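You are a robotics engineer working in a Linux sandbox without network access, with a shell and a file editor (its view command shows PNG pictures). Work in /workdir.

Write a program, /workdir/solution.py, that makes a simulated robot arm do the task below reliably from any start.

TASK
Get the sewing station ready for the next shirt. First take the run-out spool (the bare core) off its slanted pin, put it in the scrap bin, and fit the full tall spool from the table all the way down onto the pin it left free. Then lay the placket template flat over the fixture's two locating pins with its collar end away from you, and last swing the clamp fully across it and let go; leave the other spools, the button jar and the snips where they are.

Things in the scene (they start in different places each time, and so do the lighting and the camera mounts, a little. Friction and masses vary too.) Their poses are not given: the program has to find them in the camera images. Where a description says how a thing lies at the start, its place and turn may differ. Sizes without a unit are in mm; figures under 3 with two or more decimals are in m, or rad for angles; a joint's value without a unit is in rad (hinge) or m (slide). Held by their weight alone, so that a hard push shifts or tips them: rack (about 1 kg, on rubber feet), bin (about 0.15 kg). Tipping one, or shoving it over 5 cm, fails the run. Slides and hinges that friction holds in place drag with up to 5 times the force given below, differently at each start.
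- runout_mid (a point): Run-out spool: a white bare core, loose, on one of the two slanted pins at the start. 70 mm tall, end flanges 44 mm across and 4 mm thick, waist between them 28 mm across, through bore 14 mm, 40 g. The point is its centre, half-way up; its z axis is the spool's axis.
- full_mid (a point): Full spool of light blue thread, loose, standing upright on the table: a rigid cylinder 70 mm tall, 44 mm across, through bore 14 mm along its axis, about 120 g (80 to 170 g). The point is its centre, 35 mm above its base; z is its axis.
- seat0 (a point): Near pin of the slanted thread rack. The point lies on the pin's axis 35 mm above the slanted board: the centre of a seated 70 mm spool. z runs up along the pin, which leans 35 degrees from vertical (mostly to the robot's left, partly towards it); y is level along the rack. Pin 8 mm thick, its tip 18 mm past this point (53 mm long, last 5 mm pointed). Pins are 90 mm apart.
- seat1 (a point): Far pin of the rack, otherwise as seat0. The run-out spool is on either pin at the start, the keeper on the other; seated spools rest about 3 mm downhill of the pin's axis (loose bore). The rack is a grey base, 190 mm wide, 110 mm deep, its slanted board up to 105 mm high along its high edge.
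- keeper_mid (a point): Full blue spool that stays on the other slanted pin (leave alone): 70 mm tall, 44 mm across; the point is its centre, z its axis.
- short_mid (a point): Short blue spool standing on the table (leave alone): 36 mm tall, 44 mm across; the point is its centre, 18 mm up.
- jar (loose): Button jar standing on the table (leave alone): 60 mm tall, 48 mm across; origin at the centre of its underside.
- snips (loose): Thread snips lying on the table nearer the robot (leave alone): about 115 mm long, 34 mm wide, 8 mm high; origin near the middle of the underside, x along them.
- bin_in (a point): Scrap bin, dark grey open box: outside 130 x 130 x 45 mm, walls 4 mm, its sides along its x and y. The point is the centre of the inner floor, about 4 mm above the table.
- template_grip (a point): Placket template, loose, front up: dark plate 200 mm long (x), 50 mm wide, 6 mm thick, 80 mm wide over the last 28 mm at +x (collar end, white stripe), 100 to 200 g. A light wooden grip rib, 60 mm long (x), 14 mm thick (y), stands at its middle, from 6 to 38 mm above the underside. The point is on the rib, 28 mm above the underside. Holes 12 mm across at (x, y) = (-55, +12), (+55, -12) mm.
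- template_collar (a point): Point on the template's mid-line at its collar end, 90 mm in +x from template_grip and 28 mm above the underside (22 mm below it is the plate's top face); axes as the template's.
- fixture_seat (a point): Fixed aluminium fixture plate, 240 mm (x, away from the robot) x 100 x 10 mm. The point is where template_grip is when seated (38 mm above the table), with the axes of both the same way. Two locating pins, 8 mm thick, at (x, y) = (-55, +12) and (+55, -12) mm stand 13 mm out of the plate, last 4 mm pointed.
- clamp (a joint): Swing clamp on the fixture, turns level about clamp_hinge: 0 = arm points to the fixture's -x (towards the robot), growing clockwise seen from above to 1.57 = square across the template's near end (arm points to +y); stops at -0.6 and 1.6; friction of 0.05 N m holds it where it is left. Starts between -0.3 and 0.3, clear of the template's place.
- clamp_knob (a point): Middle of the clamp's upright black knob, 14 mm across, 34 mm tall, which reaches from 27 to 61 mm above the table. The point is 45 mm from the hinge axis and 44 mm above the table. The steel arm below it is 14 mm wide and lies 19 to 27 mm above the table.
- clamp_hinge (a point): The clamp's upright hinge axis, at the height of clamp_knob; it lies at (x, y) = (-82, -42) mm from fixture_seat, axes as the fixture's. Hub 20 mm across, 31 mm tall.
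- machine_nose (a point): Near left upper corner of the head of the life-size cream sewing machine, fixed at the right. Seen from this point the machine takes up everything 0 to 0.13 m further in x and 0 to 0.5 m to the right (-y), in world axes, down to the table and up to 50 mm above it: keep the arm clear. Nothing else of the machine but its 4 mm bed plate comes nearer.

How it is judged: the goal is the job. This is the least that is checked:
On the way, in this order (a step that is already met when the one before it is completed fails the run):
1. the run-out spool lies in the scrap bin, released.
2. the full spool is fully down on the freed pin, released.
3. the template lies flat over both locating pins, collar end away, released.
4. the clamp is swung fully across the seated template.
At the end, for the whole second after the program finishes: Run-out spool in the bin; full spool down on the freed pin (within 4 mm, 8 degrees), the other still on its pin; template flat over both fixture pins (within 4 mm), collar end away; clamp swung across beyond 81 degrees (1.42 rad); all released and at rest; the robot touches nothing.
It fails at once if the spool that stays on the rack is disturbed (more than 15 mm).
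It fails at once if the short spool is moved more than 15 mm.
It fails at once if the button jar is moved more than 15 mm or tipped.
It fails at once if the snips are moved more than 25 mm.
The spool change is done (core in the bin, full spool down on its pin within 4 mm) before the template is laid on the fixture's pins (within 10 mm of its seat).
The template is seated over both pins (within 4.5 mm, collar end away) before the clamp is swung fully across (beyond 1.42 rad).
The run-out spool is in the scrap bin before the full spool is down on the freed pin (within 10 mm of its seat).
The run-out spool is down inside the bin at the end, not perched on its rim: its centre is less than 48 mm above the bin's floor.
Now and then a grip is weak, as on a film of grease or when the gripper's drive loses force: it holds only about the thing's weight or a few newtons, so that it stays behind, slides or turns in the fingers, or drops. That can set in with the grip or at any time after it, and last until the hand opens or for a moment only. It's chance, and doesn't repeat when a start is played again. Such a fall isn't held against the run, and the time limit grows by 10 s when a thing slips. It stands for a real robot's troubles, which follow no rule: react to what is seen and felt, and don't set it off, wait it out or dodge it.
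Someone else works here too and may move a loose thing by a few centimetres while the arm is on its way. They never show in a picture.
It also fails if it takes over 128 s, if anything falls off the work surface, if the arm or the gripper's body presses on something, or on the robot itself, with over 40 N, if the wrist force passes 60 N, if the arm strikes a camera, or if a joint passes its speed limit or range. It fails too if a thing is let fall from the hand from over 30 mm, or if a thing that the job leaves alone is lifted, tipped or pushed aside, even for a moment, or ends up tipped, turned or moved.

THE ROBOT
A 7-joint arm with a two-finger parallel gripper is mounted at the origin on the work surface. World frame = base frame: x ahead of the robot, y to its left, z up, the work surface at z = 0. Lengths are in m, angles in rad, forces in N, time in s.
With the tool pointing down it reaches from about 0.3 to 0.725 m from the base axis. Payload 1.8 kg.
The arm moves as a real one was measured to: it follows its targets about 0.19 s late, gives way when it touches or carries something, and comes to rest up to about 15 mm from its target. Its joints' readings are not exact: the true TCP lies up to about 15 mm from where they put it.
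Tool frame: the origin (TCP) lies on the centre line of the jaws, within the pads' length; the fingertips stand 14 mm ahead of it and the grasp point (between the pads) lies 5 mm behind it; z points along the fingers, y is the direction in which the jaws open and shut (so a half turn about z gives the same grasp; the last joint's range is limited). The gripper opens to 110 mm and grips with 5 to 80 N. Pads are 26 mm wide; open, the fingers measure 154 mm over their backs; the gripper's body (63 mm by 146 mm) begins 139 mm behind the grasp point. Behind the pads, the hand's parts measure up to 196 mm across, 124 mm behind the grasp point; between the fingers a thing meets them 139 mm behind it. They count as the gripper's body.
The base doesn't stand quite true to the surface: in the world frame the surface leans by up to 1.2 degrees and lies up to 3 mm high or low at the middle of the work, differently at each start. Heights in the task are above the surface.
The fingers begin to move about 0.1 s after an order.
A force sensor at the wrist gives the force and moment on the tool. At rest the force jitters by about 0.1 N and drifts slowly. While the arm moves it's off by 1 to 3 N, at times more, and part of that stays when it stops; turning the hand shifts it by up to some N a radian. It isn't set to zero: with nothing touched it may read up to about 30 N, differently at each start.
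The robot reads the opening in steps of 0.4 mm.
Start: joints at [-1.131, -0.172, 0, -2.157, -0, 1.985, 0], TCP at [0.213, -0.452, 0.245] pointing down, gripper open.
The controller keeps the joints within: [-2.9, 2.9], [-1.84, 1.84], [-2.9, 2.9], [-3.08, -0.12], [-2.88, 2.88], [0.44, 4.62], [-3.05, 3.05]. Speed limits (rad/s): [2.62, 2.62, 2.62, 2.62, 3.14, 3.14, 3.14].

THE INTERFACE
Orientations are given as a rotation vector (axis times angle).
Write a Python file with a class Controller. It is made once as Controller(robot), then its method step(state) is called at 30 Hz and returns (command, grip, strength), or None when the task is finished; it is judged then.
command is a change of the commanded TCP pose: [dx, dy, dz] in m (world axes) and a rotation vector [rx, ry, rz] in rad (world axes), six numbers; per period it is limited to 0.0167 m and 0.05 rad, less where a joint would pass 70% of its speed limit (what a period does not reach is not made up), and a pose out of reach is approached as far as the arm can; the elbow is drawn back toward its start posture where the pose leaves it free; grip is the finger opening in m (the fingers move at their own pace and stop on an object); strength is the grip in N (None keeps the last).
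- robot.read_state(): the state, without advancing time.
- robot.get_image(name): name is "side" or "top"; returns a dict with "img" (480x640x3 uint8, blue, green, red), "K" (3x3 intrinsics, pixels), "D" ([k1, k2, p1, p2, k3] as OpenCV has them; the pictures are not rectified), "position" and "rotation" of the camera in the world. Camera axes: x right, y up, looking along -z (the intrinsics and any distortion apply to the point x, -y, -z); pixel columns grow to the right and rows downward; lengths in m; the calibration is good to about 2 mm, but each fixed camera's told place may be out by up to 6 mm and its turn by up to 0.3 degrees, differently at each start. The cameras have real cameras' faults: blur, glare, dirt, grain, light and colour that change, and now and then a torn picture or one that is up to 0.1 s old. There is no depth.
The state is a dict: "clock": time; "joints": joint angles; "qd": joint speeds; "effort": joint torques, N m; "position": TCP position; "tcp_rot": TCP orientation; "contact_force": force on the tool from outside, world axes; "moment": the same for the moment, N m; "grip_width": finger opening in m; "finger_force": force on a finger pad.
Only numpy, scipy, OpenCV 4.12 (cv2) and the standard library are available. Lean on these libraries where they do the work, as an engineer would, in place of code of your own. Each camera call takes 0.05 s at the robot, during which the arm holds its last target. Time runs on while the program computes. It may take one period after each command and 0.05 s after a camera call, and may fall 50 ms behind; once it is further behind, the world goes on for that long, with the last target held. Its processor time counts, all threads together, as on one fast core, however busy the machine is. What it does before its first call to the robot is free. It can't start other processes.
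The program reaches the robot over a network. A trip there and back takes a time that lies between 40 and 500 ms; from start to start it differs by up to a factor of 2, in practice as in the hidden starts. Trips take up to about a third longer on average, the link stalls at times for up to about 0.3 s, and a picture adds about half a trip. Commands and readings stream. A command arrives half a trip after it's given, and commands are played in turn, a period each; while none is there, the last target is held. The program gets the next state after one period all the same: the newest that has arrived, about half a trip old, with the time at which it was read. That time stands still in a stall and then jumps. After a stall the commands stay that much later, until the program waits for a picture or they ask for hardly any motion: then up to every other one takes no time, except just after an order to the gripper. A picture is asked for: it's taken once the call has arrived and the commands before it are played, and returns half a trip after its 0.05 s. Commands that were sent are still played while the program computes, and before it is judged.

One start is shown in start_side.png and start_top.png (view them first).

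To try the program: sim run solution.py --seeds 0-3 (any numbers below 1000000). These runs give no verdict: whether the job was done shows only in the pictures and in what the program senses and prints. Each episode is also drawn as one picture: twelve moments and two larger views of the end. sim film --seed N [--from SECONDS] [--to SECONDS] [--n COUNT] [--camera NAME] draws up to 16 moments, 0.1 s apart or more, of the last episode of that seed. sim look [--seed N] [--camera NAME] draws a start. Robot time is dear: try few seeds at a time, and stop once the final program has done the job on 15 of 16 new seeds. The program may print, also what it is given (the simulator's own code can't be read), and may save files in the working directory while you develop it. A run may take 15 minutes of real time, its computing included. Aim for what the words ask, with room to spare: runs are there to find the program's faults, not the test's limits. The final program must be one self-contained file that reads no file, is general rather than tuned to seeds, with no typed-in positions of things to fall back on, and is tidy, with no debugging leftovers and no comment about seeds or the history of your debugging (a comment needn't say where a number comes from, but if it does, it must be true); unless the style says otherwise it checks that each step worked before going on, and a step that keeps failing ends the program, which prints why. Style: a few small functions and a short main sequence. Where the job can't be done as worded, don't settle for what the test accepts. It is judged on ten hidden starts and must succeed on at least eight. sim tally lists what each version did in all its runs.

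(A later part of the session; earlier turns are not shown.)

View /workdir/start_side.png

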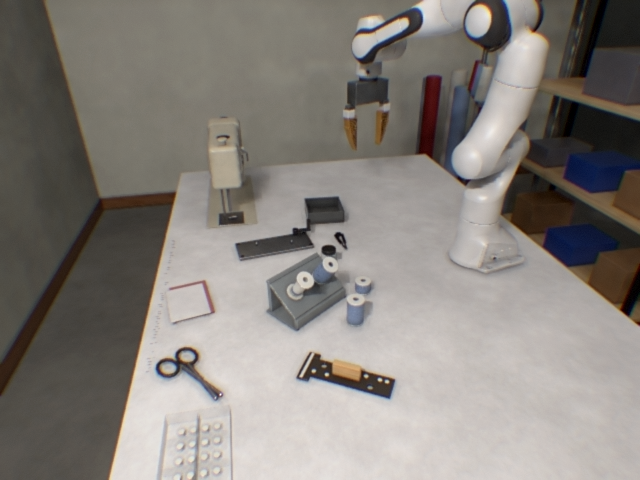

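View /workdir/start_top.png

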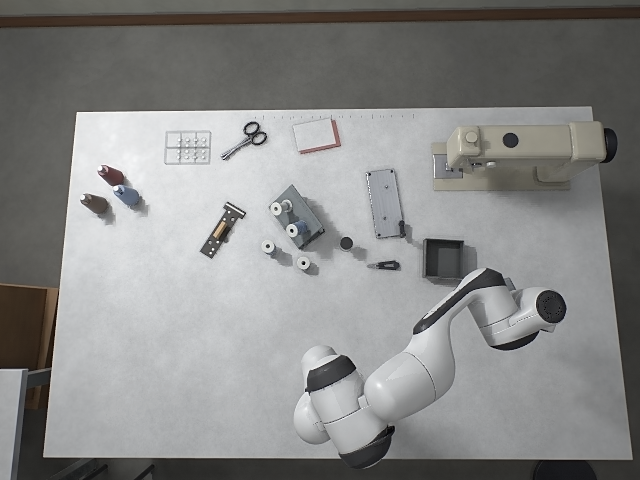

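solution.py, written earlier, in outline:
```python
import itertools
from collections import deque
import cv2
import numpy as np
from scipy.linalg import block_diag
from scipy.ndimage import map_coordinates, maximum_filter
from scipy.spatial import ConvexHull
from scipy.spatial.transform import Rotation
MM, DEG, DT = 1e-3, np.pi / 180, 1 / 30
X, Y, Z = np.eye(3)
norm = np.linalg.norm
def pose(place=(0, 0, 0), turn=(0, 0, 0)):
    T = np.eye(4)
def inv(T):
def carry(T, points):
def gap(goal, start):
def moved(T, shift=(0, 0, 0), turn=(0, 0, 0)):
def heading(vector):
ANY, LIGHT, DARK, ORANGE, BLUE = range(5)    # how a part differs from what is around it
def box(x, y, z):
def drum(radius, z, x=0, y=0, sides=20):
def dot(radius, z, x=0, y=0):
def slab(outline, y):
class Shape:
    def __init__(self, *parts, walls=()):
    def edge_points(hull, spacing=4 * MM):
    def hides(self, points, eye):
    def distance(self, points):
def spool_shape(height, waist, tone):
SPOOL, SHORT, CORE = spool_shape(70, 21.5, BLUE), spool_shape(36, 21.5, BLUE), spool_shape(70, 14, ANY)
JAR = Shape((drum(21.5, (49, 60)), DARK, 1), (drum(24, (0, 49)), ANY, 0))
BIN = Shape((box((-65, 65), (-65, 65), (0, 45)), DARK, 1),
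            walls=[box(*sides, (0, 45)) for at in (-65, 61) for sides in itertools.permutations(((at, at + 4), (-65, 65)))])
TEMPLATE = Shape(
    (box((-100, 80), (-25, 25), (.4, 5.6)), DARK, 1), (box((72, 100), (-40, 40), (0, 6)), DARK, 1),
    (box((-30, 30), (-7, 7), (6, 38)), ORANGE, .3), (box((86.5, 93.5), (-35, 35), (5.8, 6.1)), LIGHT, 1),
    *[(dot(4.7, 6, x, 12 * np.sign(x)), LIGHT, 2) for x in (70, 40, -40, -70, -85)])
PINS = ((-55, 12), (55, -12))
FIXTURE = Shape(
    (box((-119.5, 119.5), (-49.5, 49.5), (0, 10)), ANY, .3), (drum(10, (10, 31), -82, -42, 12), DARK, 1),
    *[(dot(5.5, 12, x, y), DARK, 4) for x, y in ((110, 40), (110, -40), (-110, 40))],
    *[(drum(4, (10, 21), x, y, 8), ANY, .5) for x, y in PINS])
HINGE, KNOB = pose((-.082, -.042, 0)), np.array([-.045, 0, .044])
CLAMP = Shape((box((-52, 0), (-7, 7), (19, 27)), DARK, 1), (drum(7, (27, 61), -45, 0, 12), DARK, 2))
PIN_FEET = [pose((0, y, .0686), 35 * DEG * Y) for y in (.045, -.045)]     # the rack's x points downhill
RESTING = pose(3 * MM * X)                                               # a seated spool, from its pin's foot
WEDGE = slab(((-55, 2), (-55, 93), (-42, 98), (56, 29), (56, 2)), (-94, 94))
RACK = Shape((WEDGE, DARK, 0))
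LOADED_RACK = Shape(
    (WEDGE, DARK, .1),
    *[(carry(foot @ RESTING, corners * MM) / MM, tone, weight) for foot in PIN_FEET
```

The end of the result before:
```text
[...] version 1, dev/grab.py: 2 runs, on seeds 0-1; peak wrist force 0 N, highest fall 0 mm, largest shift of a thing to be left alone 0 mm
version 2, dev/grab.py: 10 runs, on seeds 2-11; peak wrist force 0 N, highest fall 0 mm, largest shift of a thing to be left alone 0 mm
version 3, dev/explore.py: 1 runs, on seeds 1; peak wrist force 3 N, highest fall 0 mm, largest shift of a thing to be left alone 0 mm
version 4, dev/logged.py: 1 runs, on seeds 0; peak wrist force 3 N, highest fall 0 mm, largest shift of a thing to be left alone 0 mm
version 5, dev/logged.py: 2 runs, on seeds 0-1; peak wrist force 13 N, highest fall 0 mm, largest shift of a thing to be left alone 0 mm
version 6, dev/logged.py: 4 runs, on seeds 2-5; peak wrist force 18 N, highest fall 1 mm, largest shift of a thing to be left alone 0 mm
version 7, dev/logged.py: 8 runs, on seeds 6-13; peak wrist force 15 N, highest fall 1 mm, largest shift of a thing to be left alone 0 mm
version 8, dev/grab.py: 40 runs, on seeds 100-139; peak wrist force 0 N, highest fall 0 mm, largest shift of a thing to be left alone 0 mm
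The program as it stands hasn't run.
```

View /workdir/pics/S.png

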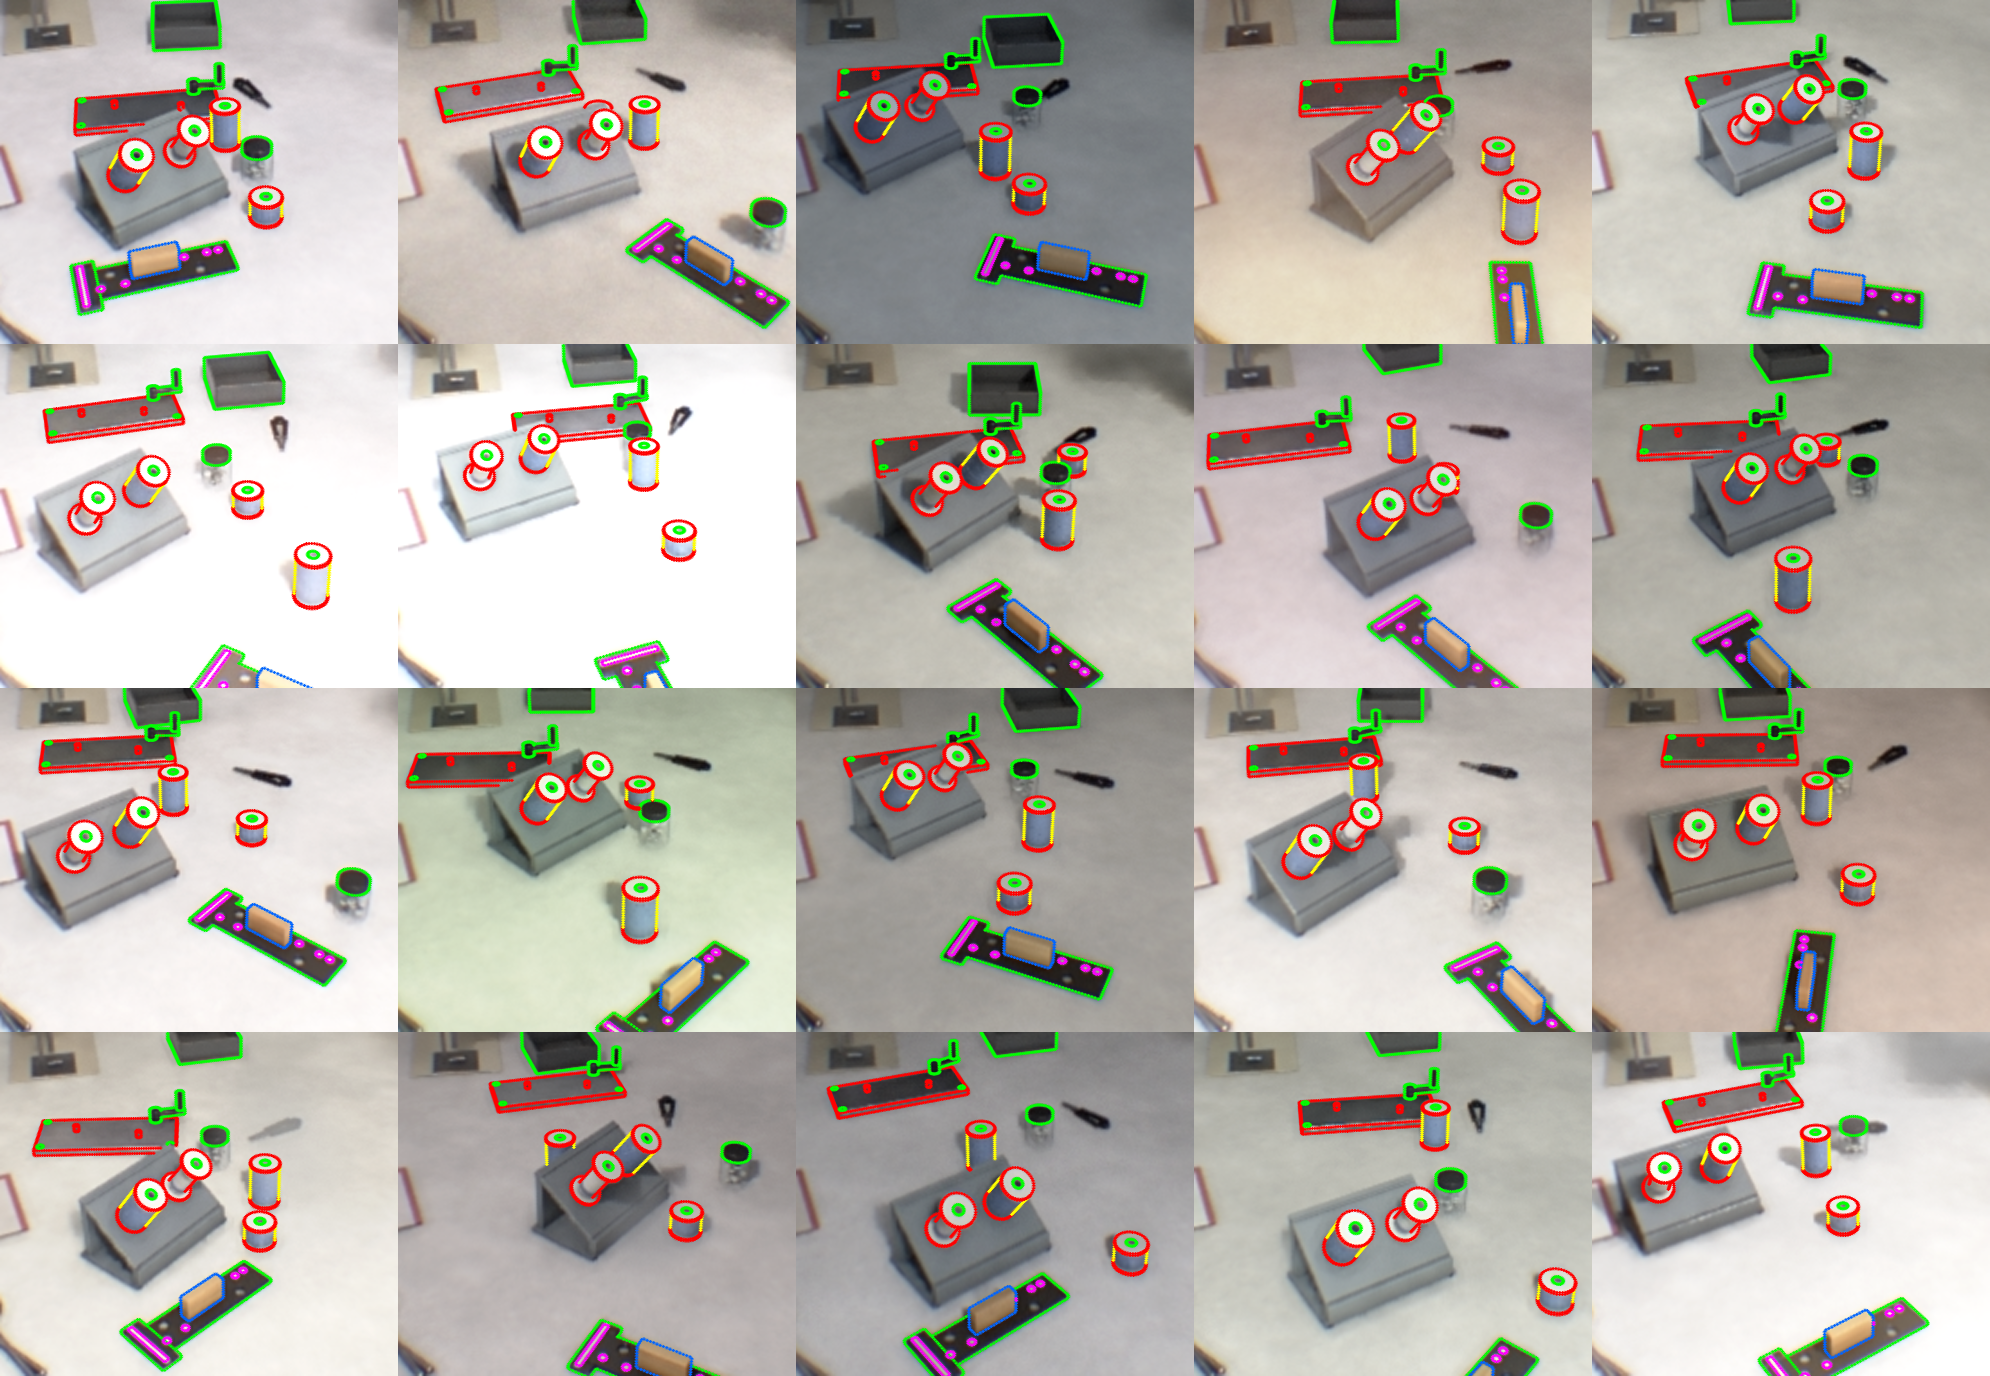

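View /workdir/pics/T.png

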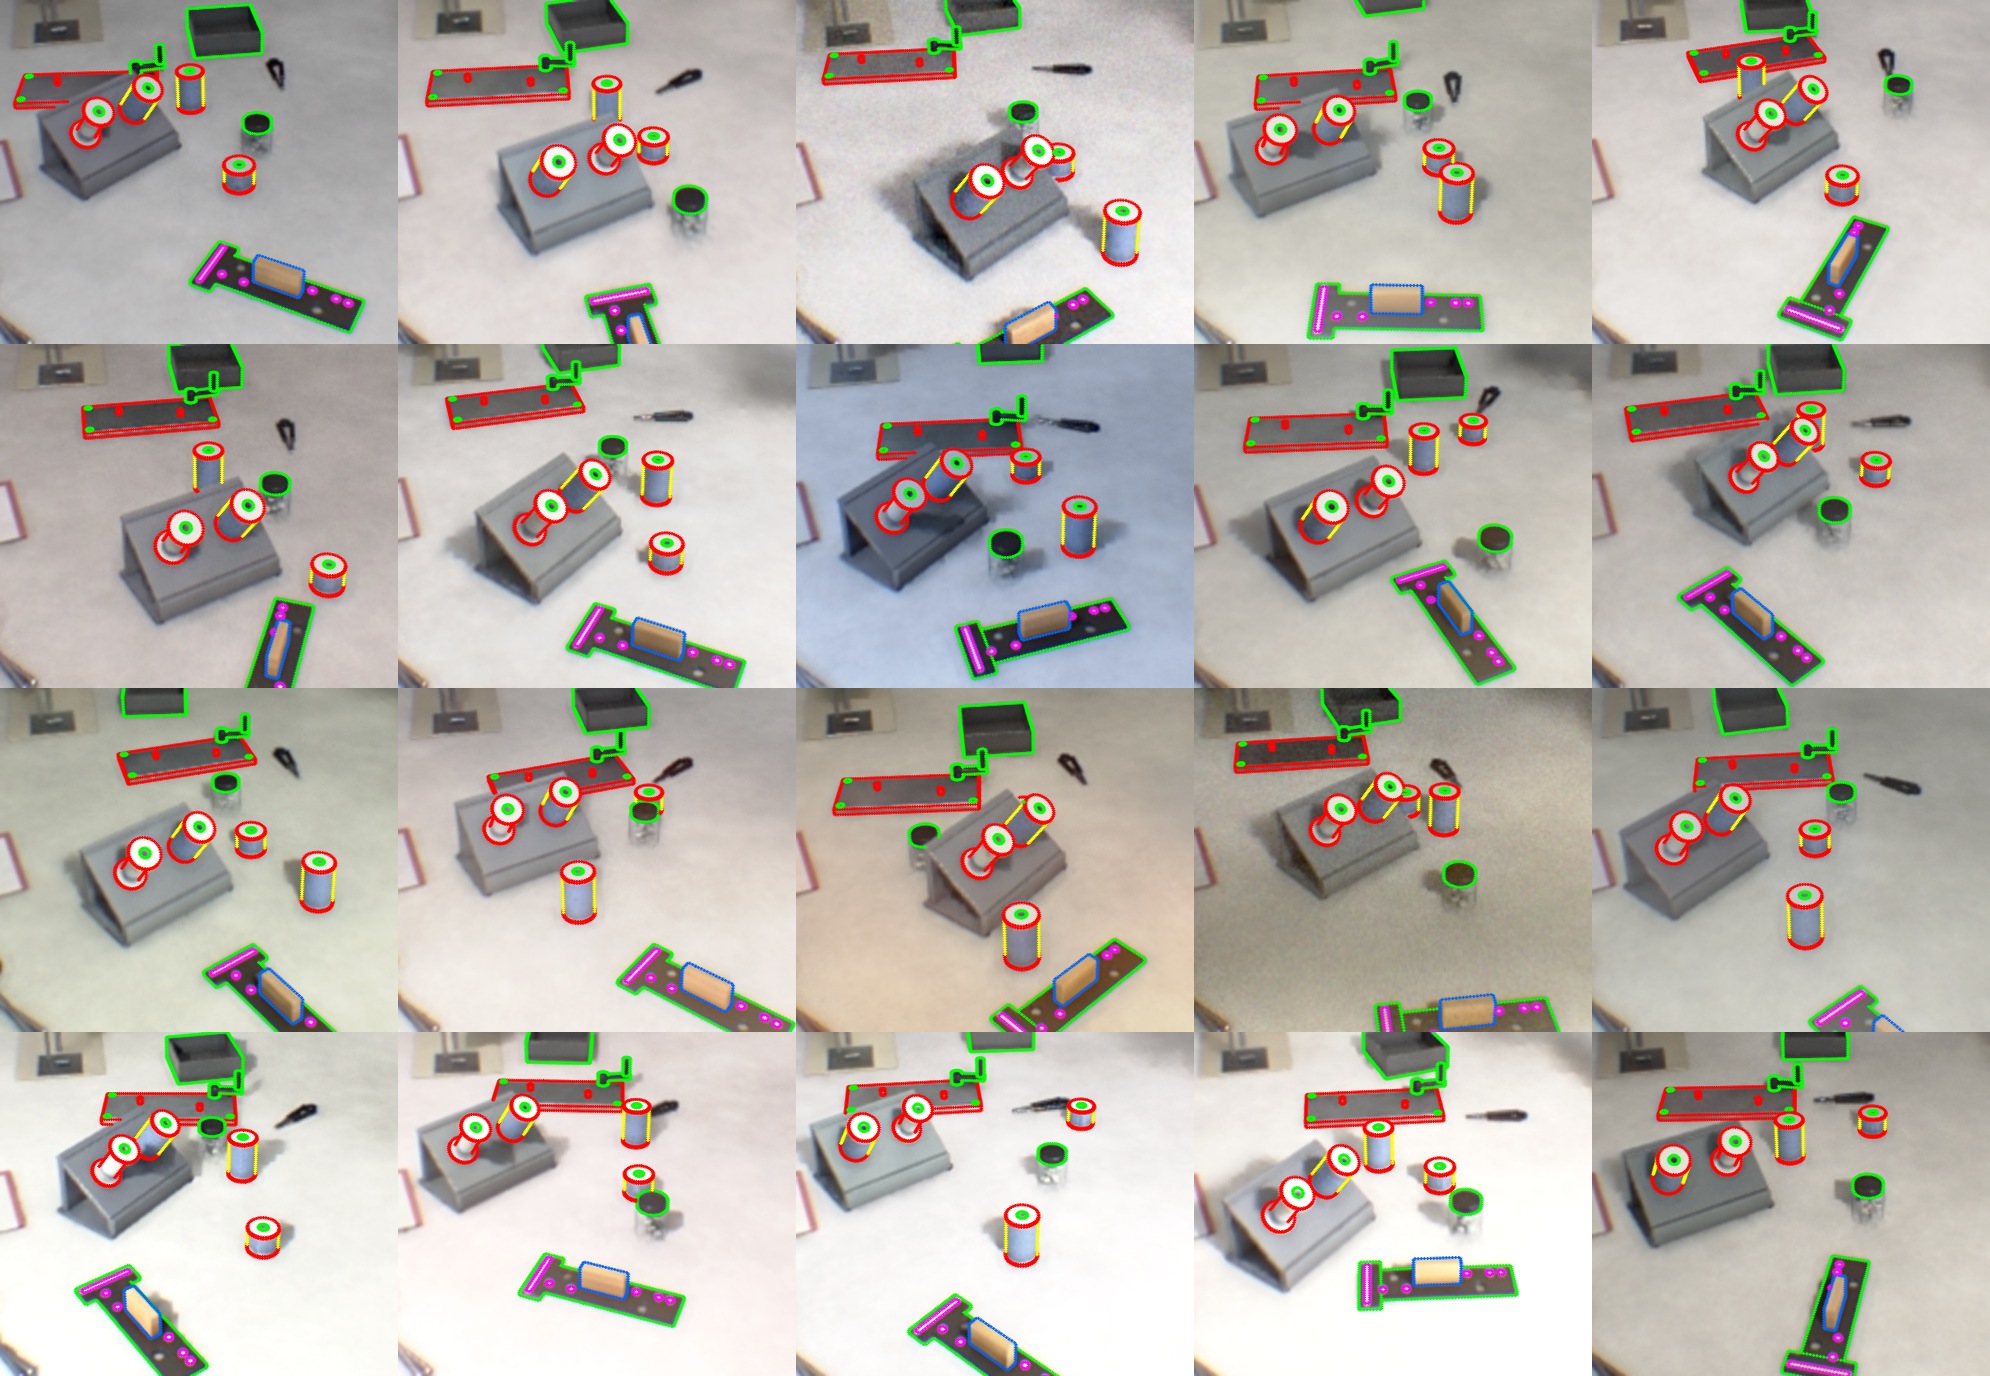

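```bash
cd /workdir; cat > dev/inject.py <<'E'


_C2=Controller
class Controller(_C2):
    done=0;n=0
    def step(s,st):
        r=_C2.step(s,st);a=s.arm
        if r is not None and s.done<12 and (s.done or a.load is getattr(s.scene,WHAT) and WHEN(s,a)):
            s.done+=1
            if s.done==1: print('INJECT',a.tcp()[:3,3])
            return r[0],.08,r[2]
        return r
E
mkinj(){ (cat dev/logged.py; echo "WHAT='$2'"; echo "WHEN=lambda s,a: $3"; cat dev/inject.py) > dev/inj_$1.py; }
mkinj a core "a.aim[1,3]<-.05"; mkinj b full "a.aim[2,3]>.2"; mkinj c template "a.aim[2,3]>.15"
(sim run dev/inj_a.py --seeds 14; sim run dev/inj_b.py --seeds 15;  sim run dev/inj_c.py --seeds 16) | grep -v printed
cat > dev/t3.py <<'E'
import pickle,glob,time,sys
sys.path.insert(0,'/workdir')
import solution as S,numpy as np
from multiprocessing import Pool
def one(f):
    o,st=pickle.load(open(f,'rb'));sc=S.Scene();sc.set_arm(st)
    for n,d in o[:2]: sc.add_picture(n,d)
    sc.find_everything()
    return [[*f.world()[:2,3]*1e3,np.degrees(S.heading(f.world()[:3,0]))] for f in (sc.template,sc.bin,sc.fixture,sc.rack,sc.full)]
R=np.array(Pool(4).map(one,sorted(glob.glob('data/start_*.pkl'))));print(np.c_[R.min(0),R.max(0)].round())
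E
OMP_NUM_THREADS=1 python3 dev/t3.py
```

```text
seed 14: ran (30.36 s, 5.45 s of it while the program computed)
  peaks (forces smoothed over 0.04 s; joint_speed as a share of its limit): {'wrist_N': 2.2, 'joint_speed': 0.52}
    10.2 grip 0.039785 14.99998614192009
    12.2 INJECT [0.46 0.13 0.22]
    13.2 bin_the_core: it slipped out of the fingers
    16.5 lost [(0.24, array([ 193., -427.,   22.]), 0.0), (0.17, array([ 49., 524.,  22.]), 0.0), (0.1, array([ -59., -392.,   22.]), 0.0)] [(0.23, array([ -66., -349.,   13.]), 0.9), (0.23, array([-112., -350.,   24.]), 0.4), (0.17, array([-170., -366.,   20.]), 0.7)]
    16.5 bin_the_core: the thing cannot be found
    20.0 lost [(0.2, array([ 194., -427.,   22.]), 0.0), (0.17, array([ 49., 522.,  22.]), 0.0), (0.11, array([ 230., -223.,   22.]), 0.0)] [(0.26, array([-112., -350.,   24.]), 0.4), (0.24, array([ -66., -350.,   13.]), 0.9), (0.2, array([-170., -366.,   20.]), 0.7)]
    20.0 bin_the_core: the thing cannot be found
    23.4 lost [(0.2, array([ 194., -427.,   22.]), 0.0), (0.17, array([ 48., 520.,  22.]), 0.0), (0.11, array([-157., -181.,   22.]), 0.0)] [(0.26, array([-112., -353.,   24.]), 0.4), (0.22, array([ -66., -348.,   13.]), 0.9), (0.19, array([-172., -369.,   20.]), 0.7)]
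    23.4 bin_the_core: the thing cannot be found
    26.9 lost [(0.2, array([ 194., -427.,   22.]), 0.0), (0.15, array([ 48., 520.,  22.]), 0.0), (0.11, array([-92.,  58.,   0.]), 1.0)] [(0.26, array([-112., -351.,   24.]), 0.4), (0.22, array([ -64., -350.,   13.]), 0.9), (0.17, array([-172., -369.,   20.]), 0.7)]
    26.9 bin_the_core: the thing cannot be found
    26.9 Stopping: bin_the_core keeps failing.
    tag 5256
seed 14 drawn, picture: /workdir/pics/film_69_14.png
1 run
seed 15: ran (105.56 s, 3.1 s of it while the program computed)
  peaks (forces smoothed over 0.04 s; joint_speed as a share of its limit): {'wrist_N': 15.55, 'joint_speed': 0.5}
    10.5 grip 0.04015 15.00001674642931
    27.2 grip 0.04088 34.99992092362845
    27.9 INJECT [0.4  0.3  0.08]
    29.0 fit_the_spool: it slipped out of the fingers
    33.7 lost [(0.72, array([-130.,  182.,   22.]), 0.0), (0.33, array([137., 372.,  22.]), 0.0), (0.22, array([-77., -76.,  22.]), 0.0)] [(0.57, array([-126.,  192.,   32.]), 0.0), (0.3, array([135., 372.,  32.]), 0.0), (-0.14, array([146., 236.,  67.]), 0.8)]
    43.4 grip 0.04161 34.83848045386196
    55.4 a thing was moved [ 0.01 -0.01  0.   -0.    0.   -0.  ]
    61.2 grip 0.040514999999999995 34.9965132526404
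    64.5 held change [-6.01  0.05 -2.91] [ 0.01 -5.51 -0.  ]
    66.2 held change [ 1.62 -0.05  2.12] [-0.02  2.33  0.  ]
    71.5 thread [-1.49  0.28 -1.44]
    73.2 spool [ 2.82 -0.34 -1.04]
    80.5 grip 0.012045 34.997869384052365
    83.7 held change [ 0.13  0.09 -2.57] [-0.02 -0.3  -0.06]
    86.0 held change [-0.75 -0.01  0.79] [ 0.01 -0.16 -0.01]
    89.8 thread [1.77 0.1  0.85]
    92.6 template off [ 1.75  1.09 -0.1   1.6   0.43 -0.65]
    98.7 grip 0.011314999999999999 10.00004079003702
    102.4 pushed 2.5537942431211995 [ 2.2  -0.78 -0.89] 0.01168
    103.9 Done.
    tag 2892
seed 15 drawn, picture: /workdir/pics/film_70_15.png
1 run
seed 16: ran (87.28 s, 3.0 s of it while the program computed)
  peaks (forces smoothed over 0.04 s; joint_speed as a share of its limit): {'wrist_N': 14.9, 'joint_speed': 0.48}; upsets: ['bin was moved 20 mm at 13.6 s']
    10.5 grip 0.04015 15.000000911750249
    14.5 a thing was moved [ 0.02 -0.   -0.    0.   -0.   -0.01]
    27.8 grip 0.041245 34.99998038677177
    30.9 held change [ 0.16  0.01 -3.08] [ 0.01 -1.52  0.  ]
    35.8 thread [-0.09  2.47  1.33]
    37.5 spool [ 2.54 -1.13 -0.35]
    46.3 grip 0.012045 34.997725661449266
    46.9 INJECT [0.52 0.39 0.03]
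    48.0 lay_the_template: it slipped out of the fingers
    52.1 lost [(1.28, array([ 26., 394.,   0.]), 1.0), (0.18, array([ 70., 416.,   0.]), 1.0), (0.03, array([ 248., -460.,    0.]), 1.0)] [(0.69, array([ 22., 390.,  23.]), 1.0), (0.66, array([ 26., 398.,  10.]), 1.0), (0.64, array([ 26., 394.,  15.]), 1.0)]
    62.1 grip 0.012045 34.99690066956859
    65.2 held change [-0.62  0.18 -3.39] [-0.03 -0.44 -0.09]
    67.7 held change [0.88 0.01 1.42] [-0.    0.13  0.  ]
    71.6 thread [ 0.64 -0.26  2.  ]
    74.3 template off [ 1.05 -0.46  0.09  0.98 -0.74  1.04]
    80.5 grip 0.01168 9.999916583615232
    84.1 pushed 2.4991080278912476 [ 0.46  3.03 -0.9 ] 0.012045
    85.6 Done.
    tag 0210
seed 16 drawn, picture: /workdir/pics/film_71_16.png
1 run
[[ 408.  273.  -85.  632.  481.   77.]
 [ 358. -519.  -11.  532. -267.   11.]
 [ 467. -267.  -11.  682.  -81.   11.]
 [ 515.   -8.  106.  681.  253.  134.]
 [ 378. -124.   -1.  569.  310.    1.]]
```

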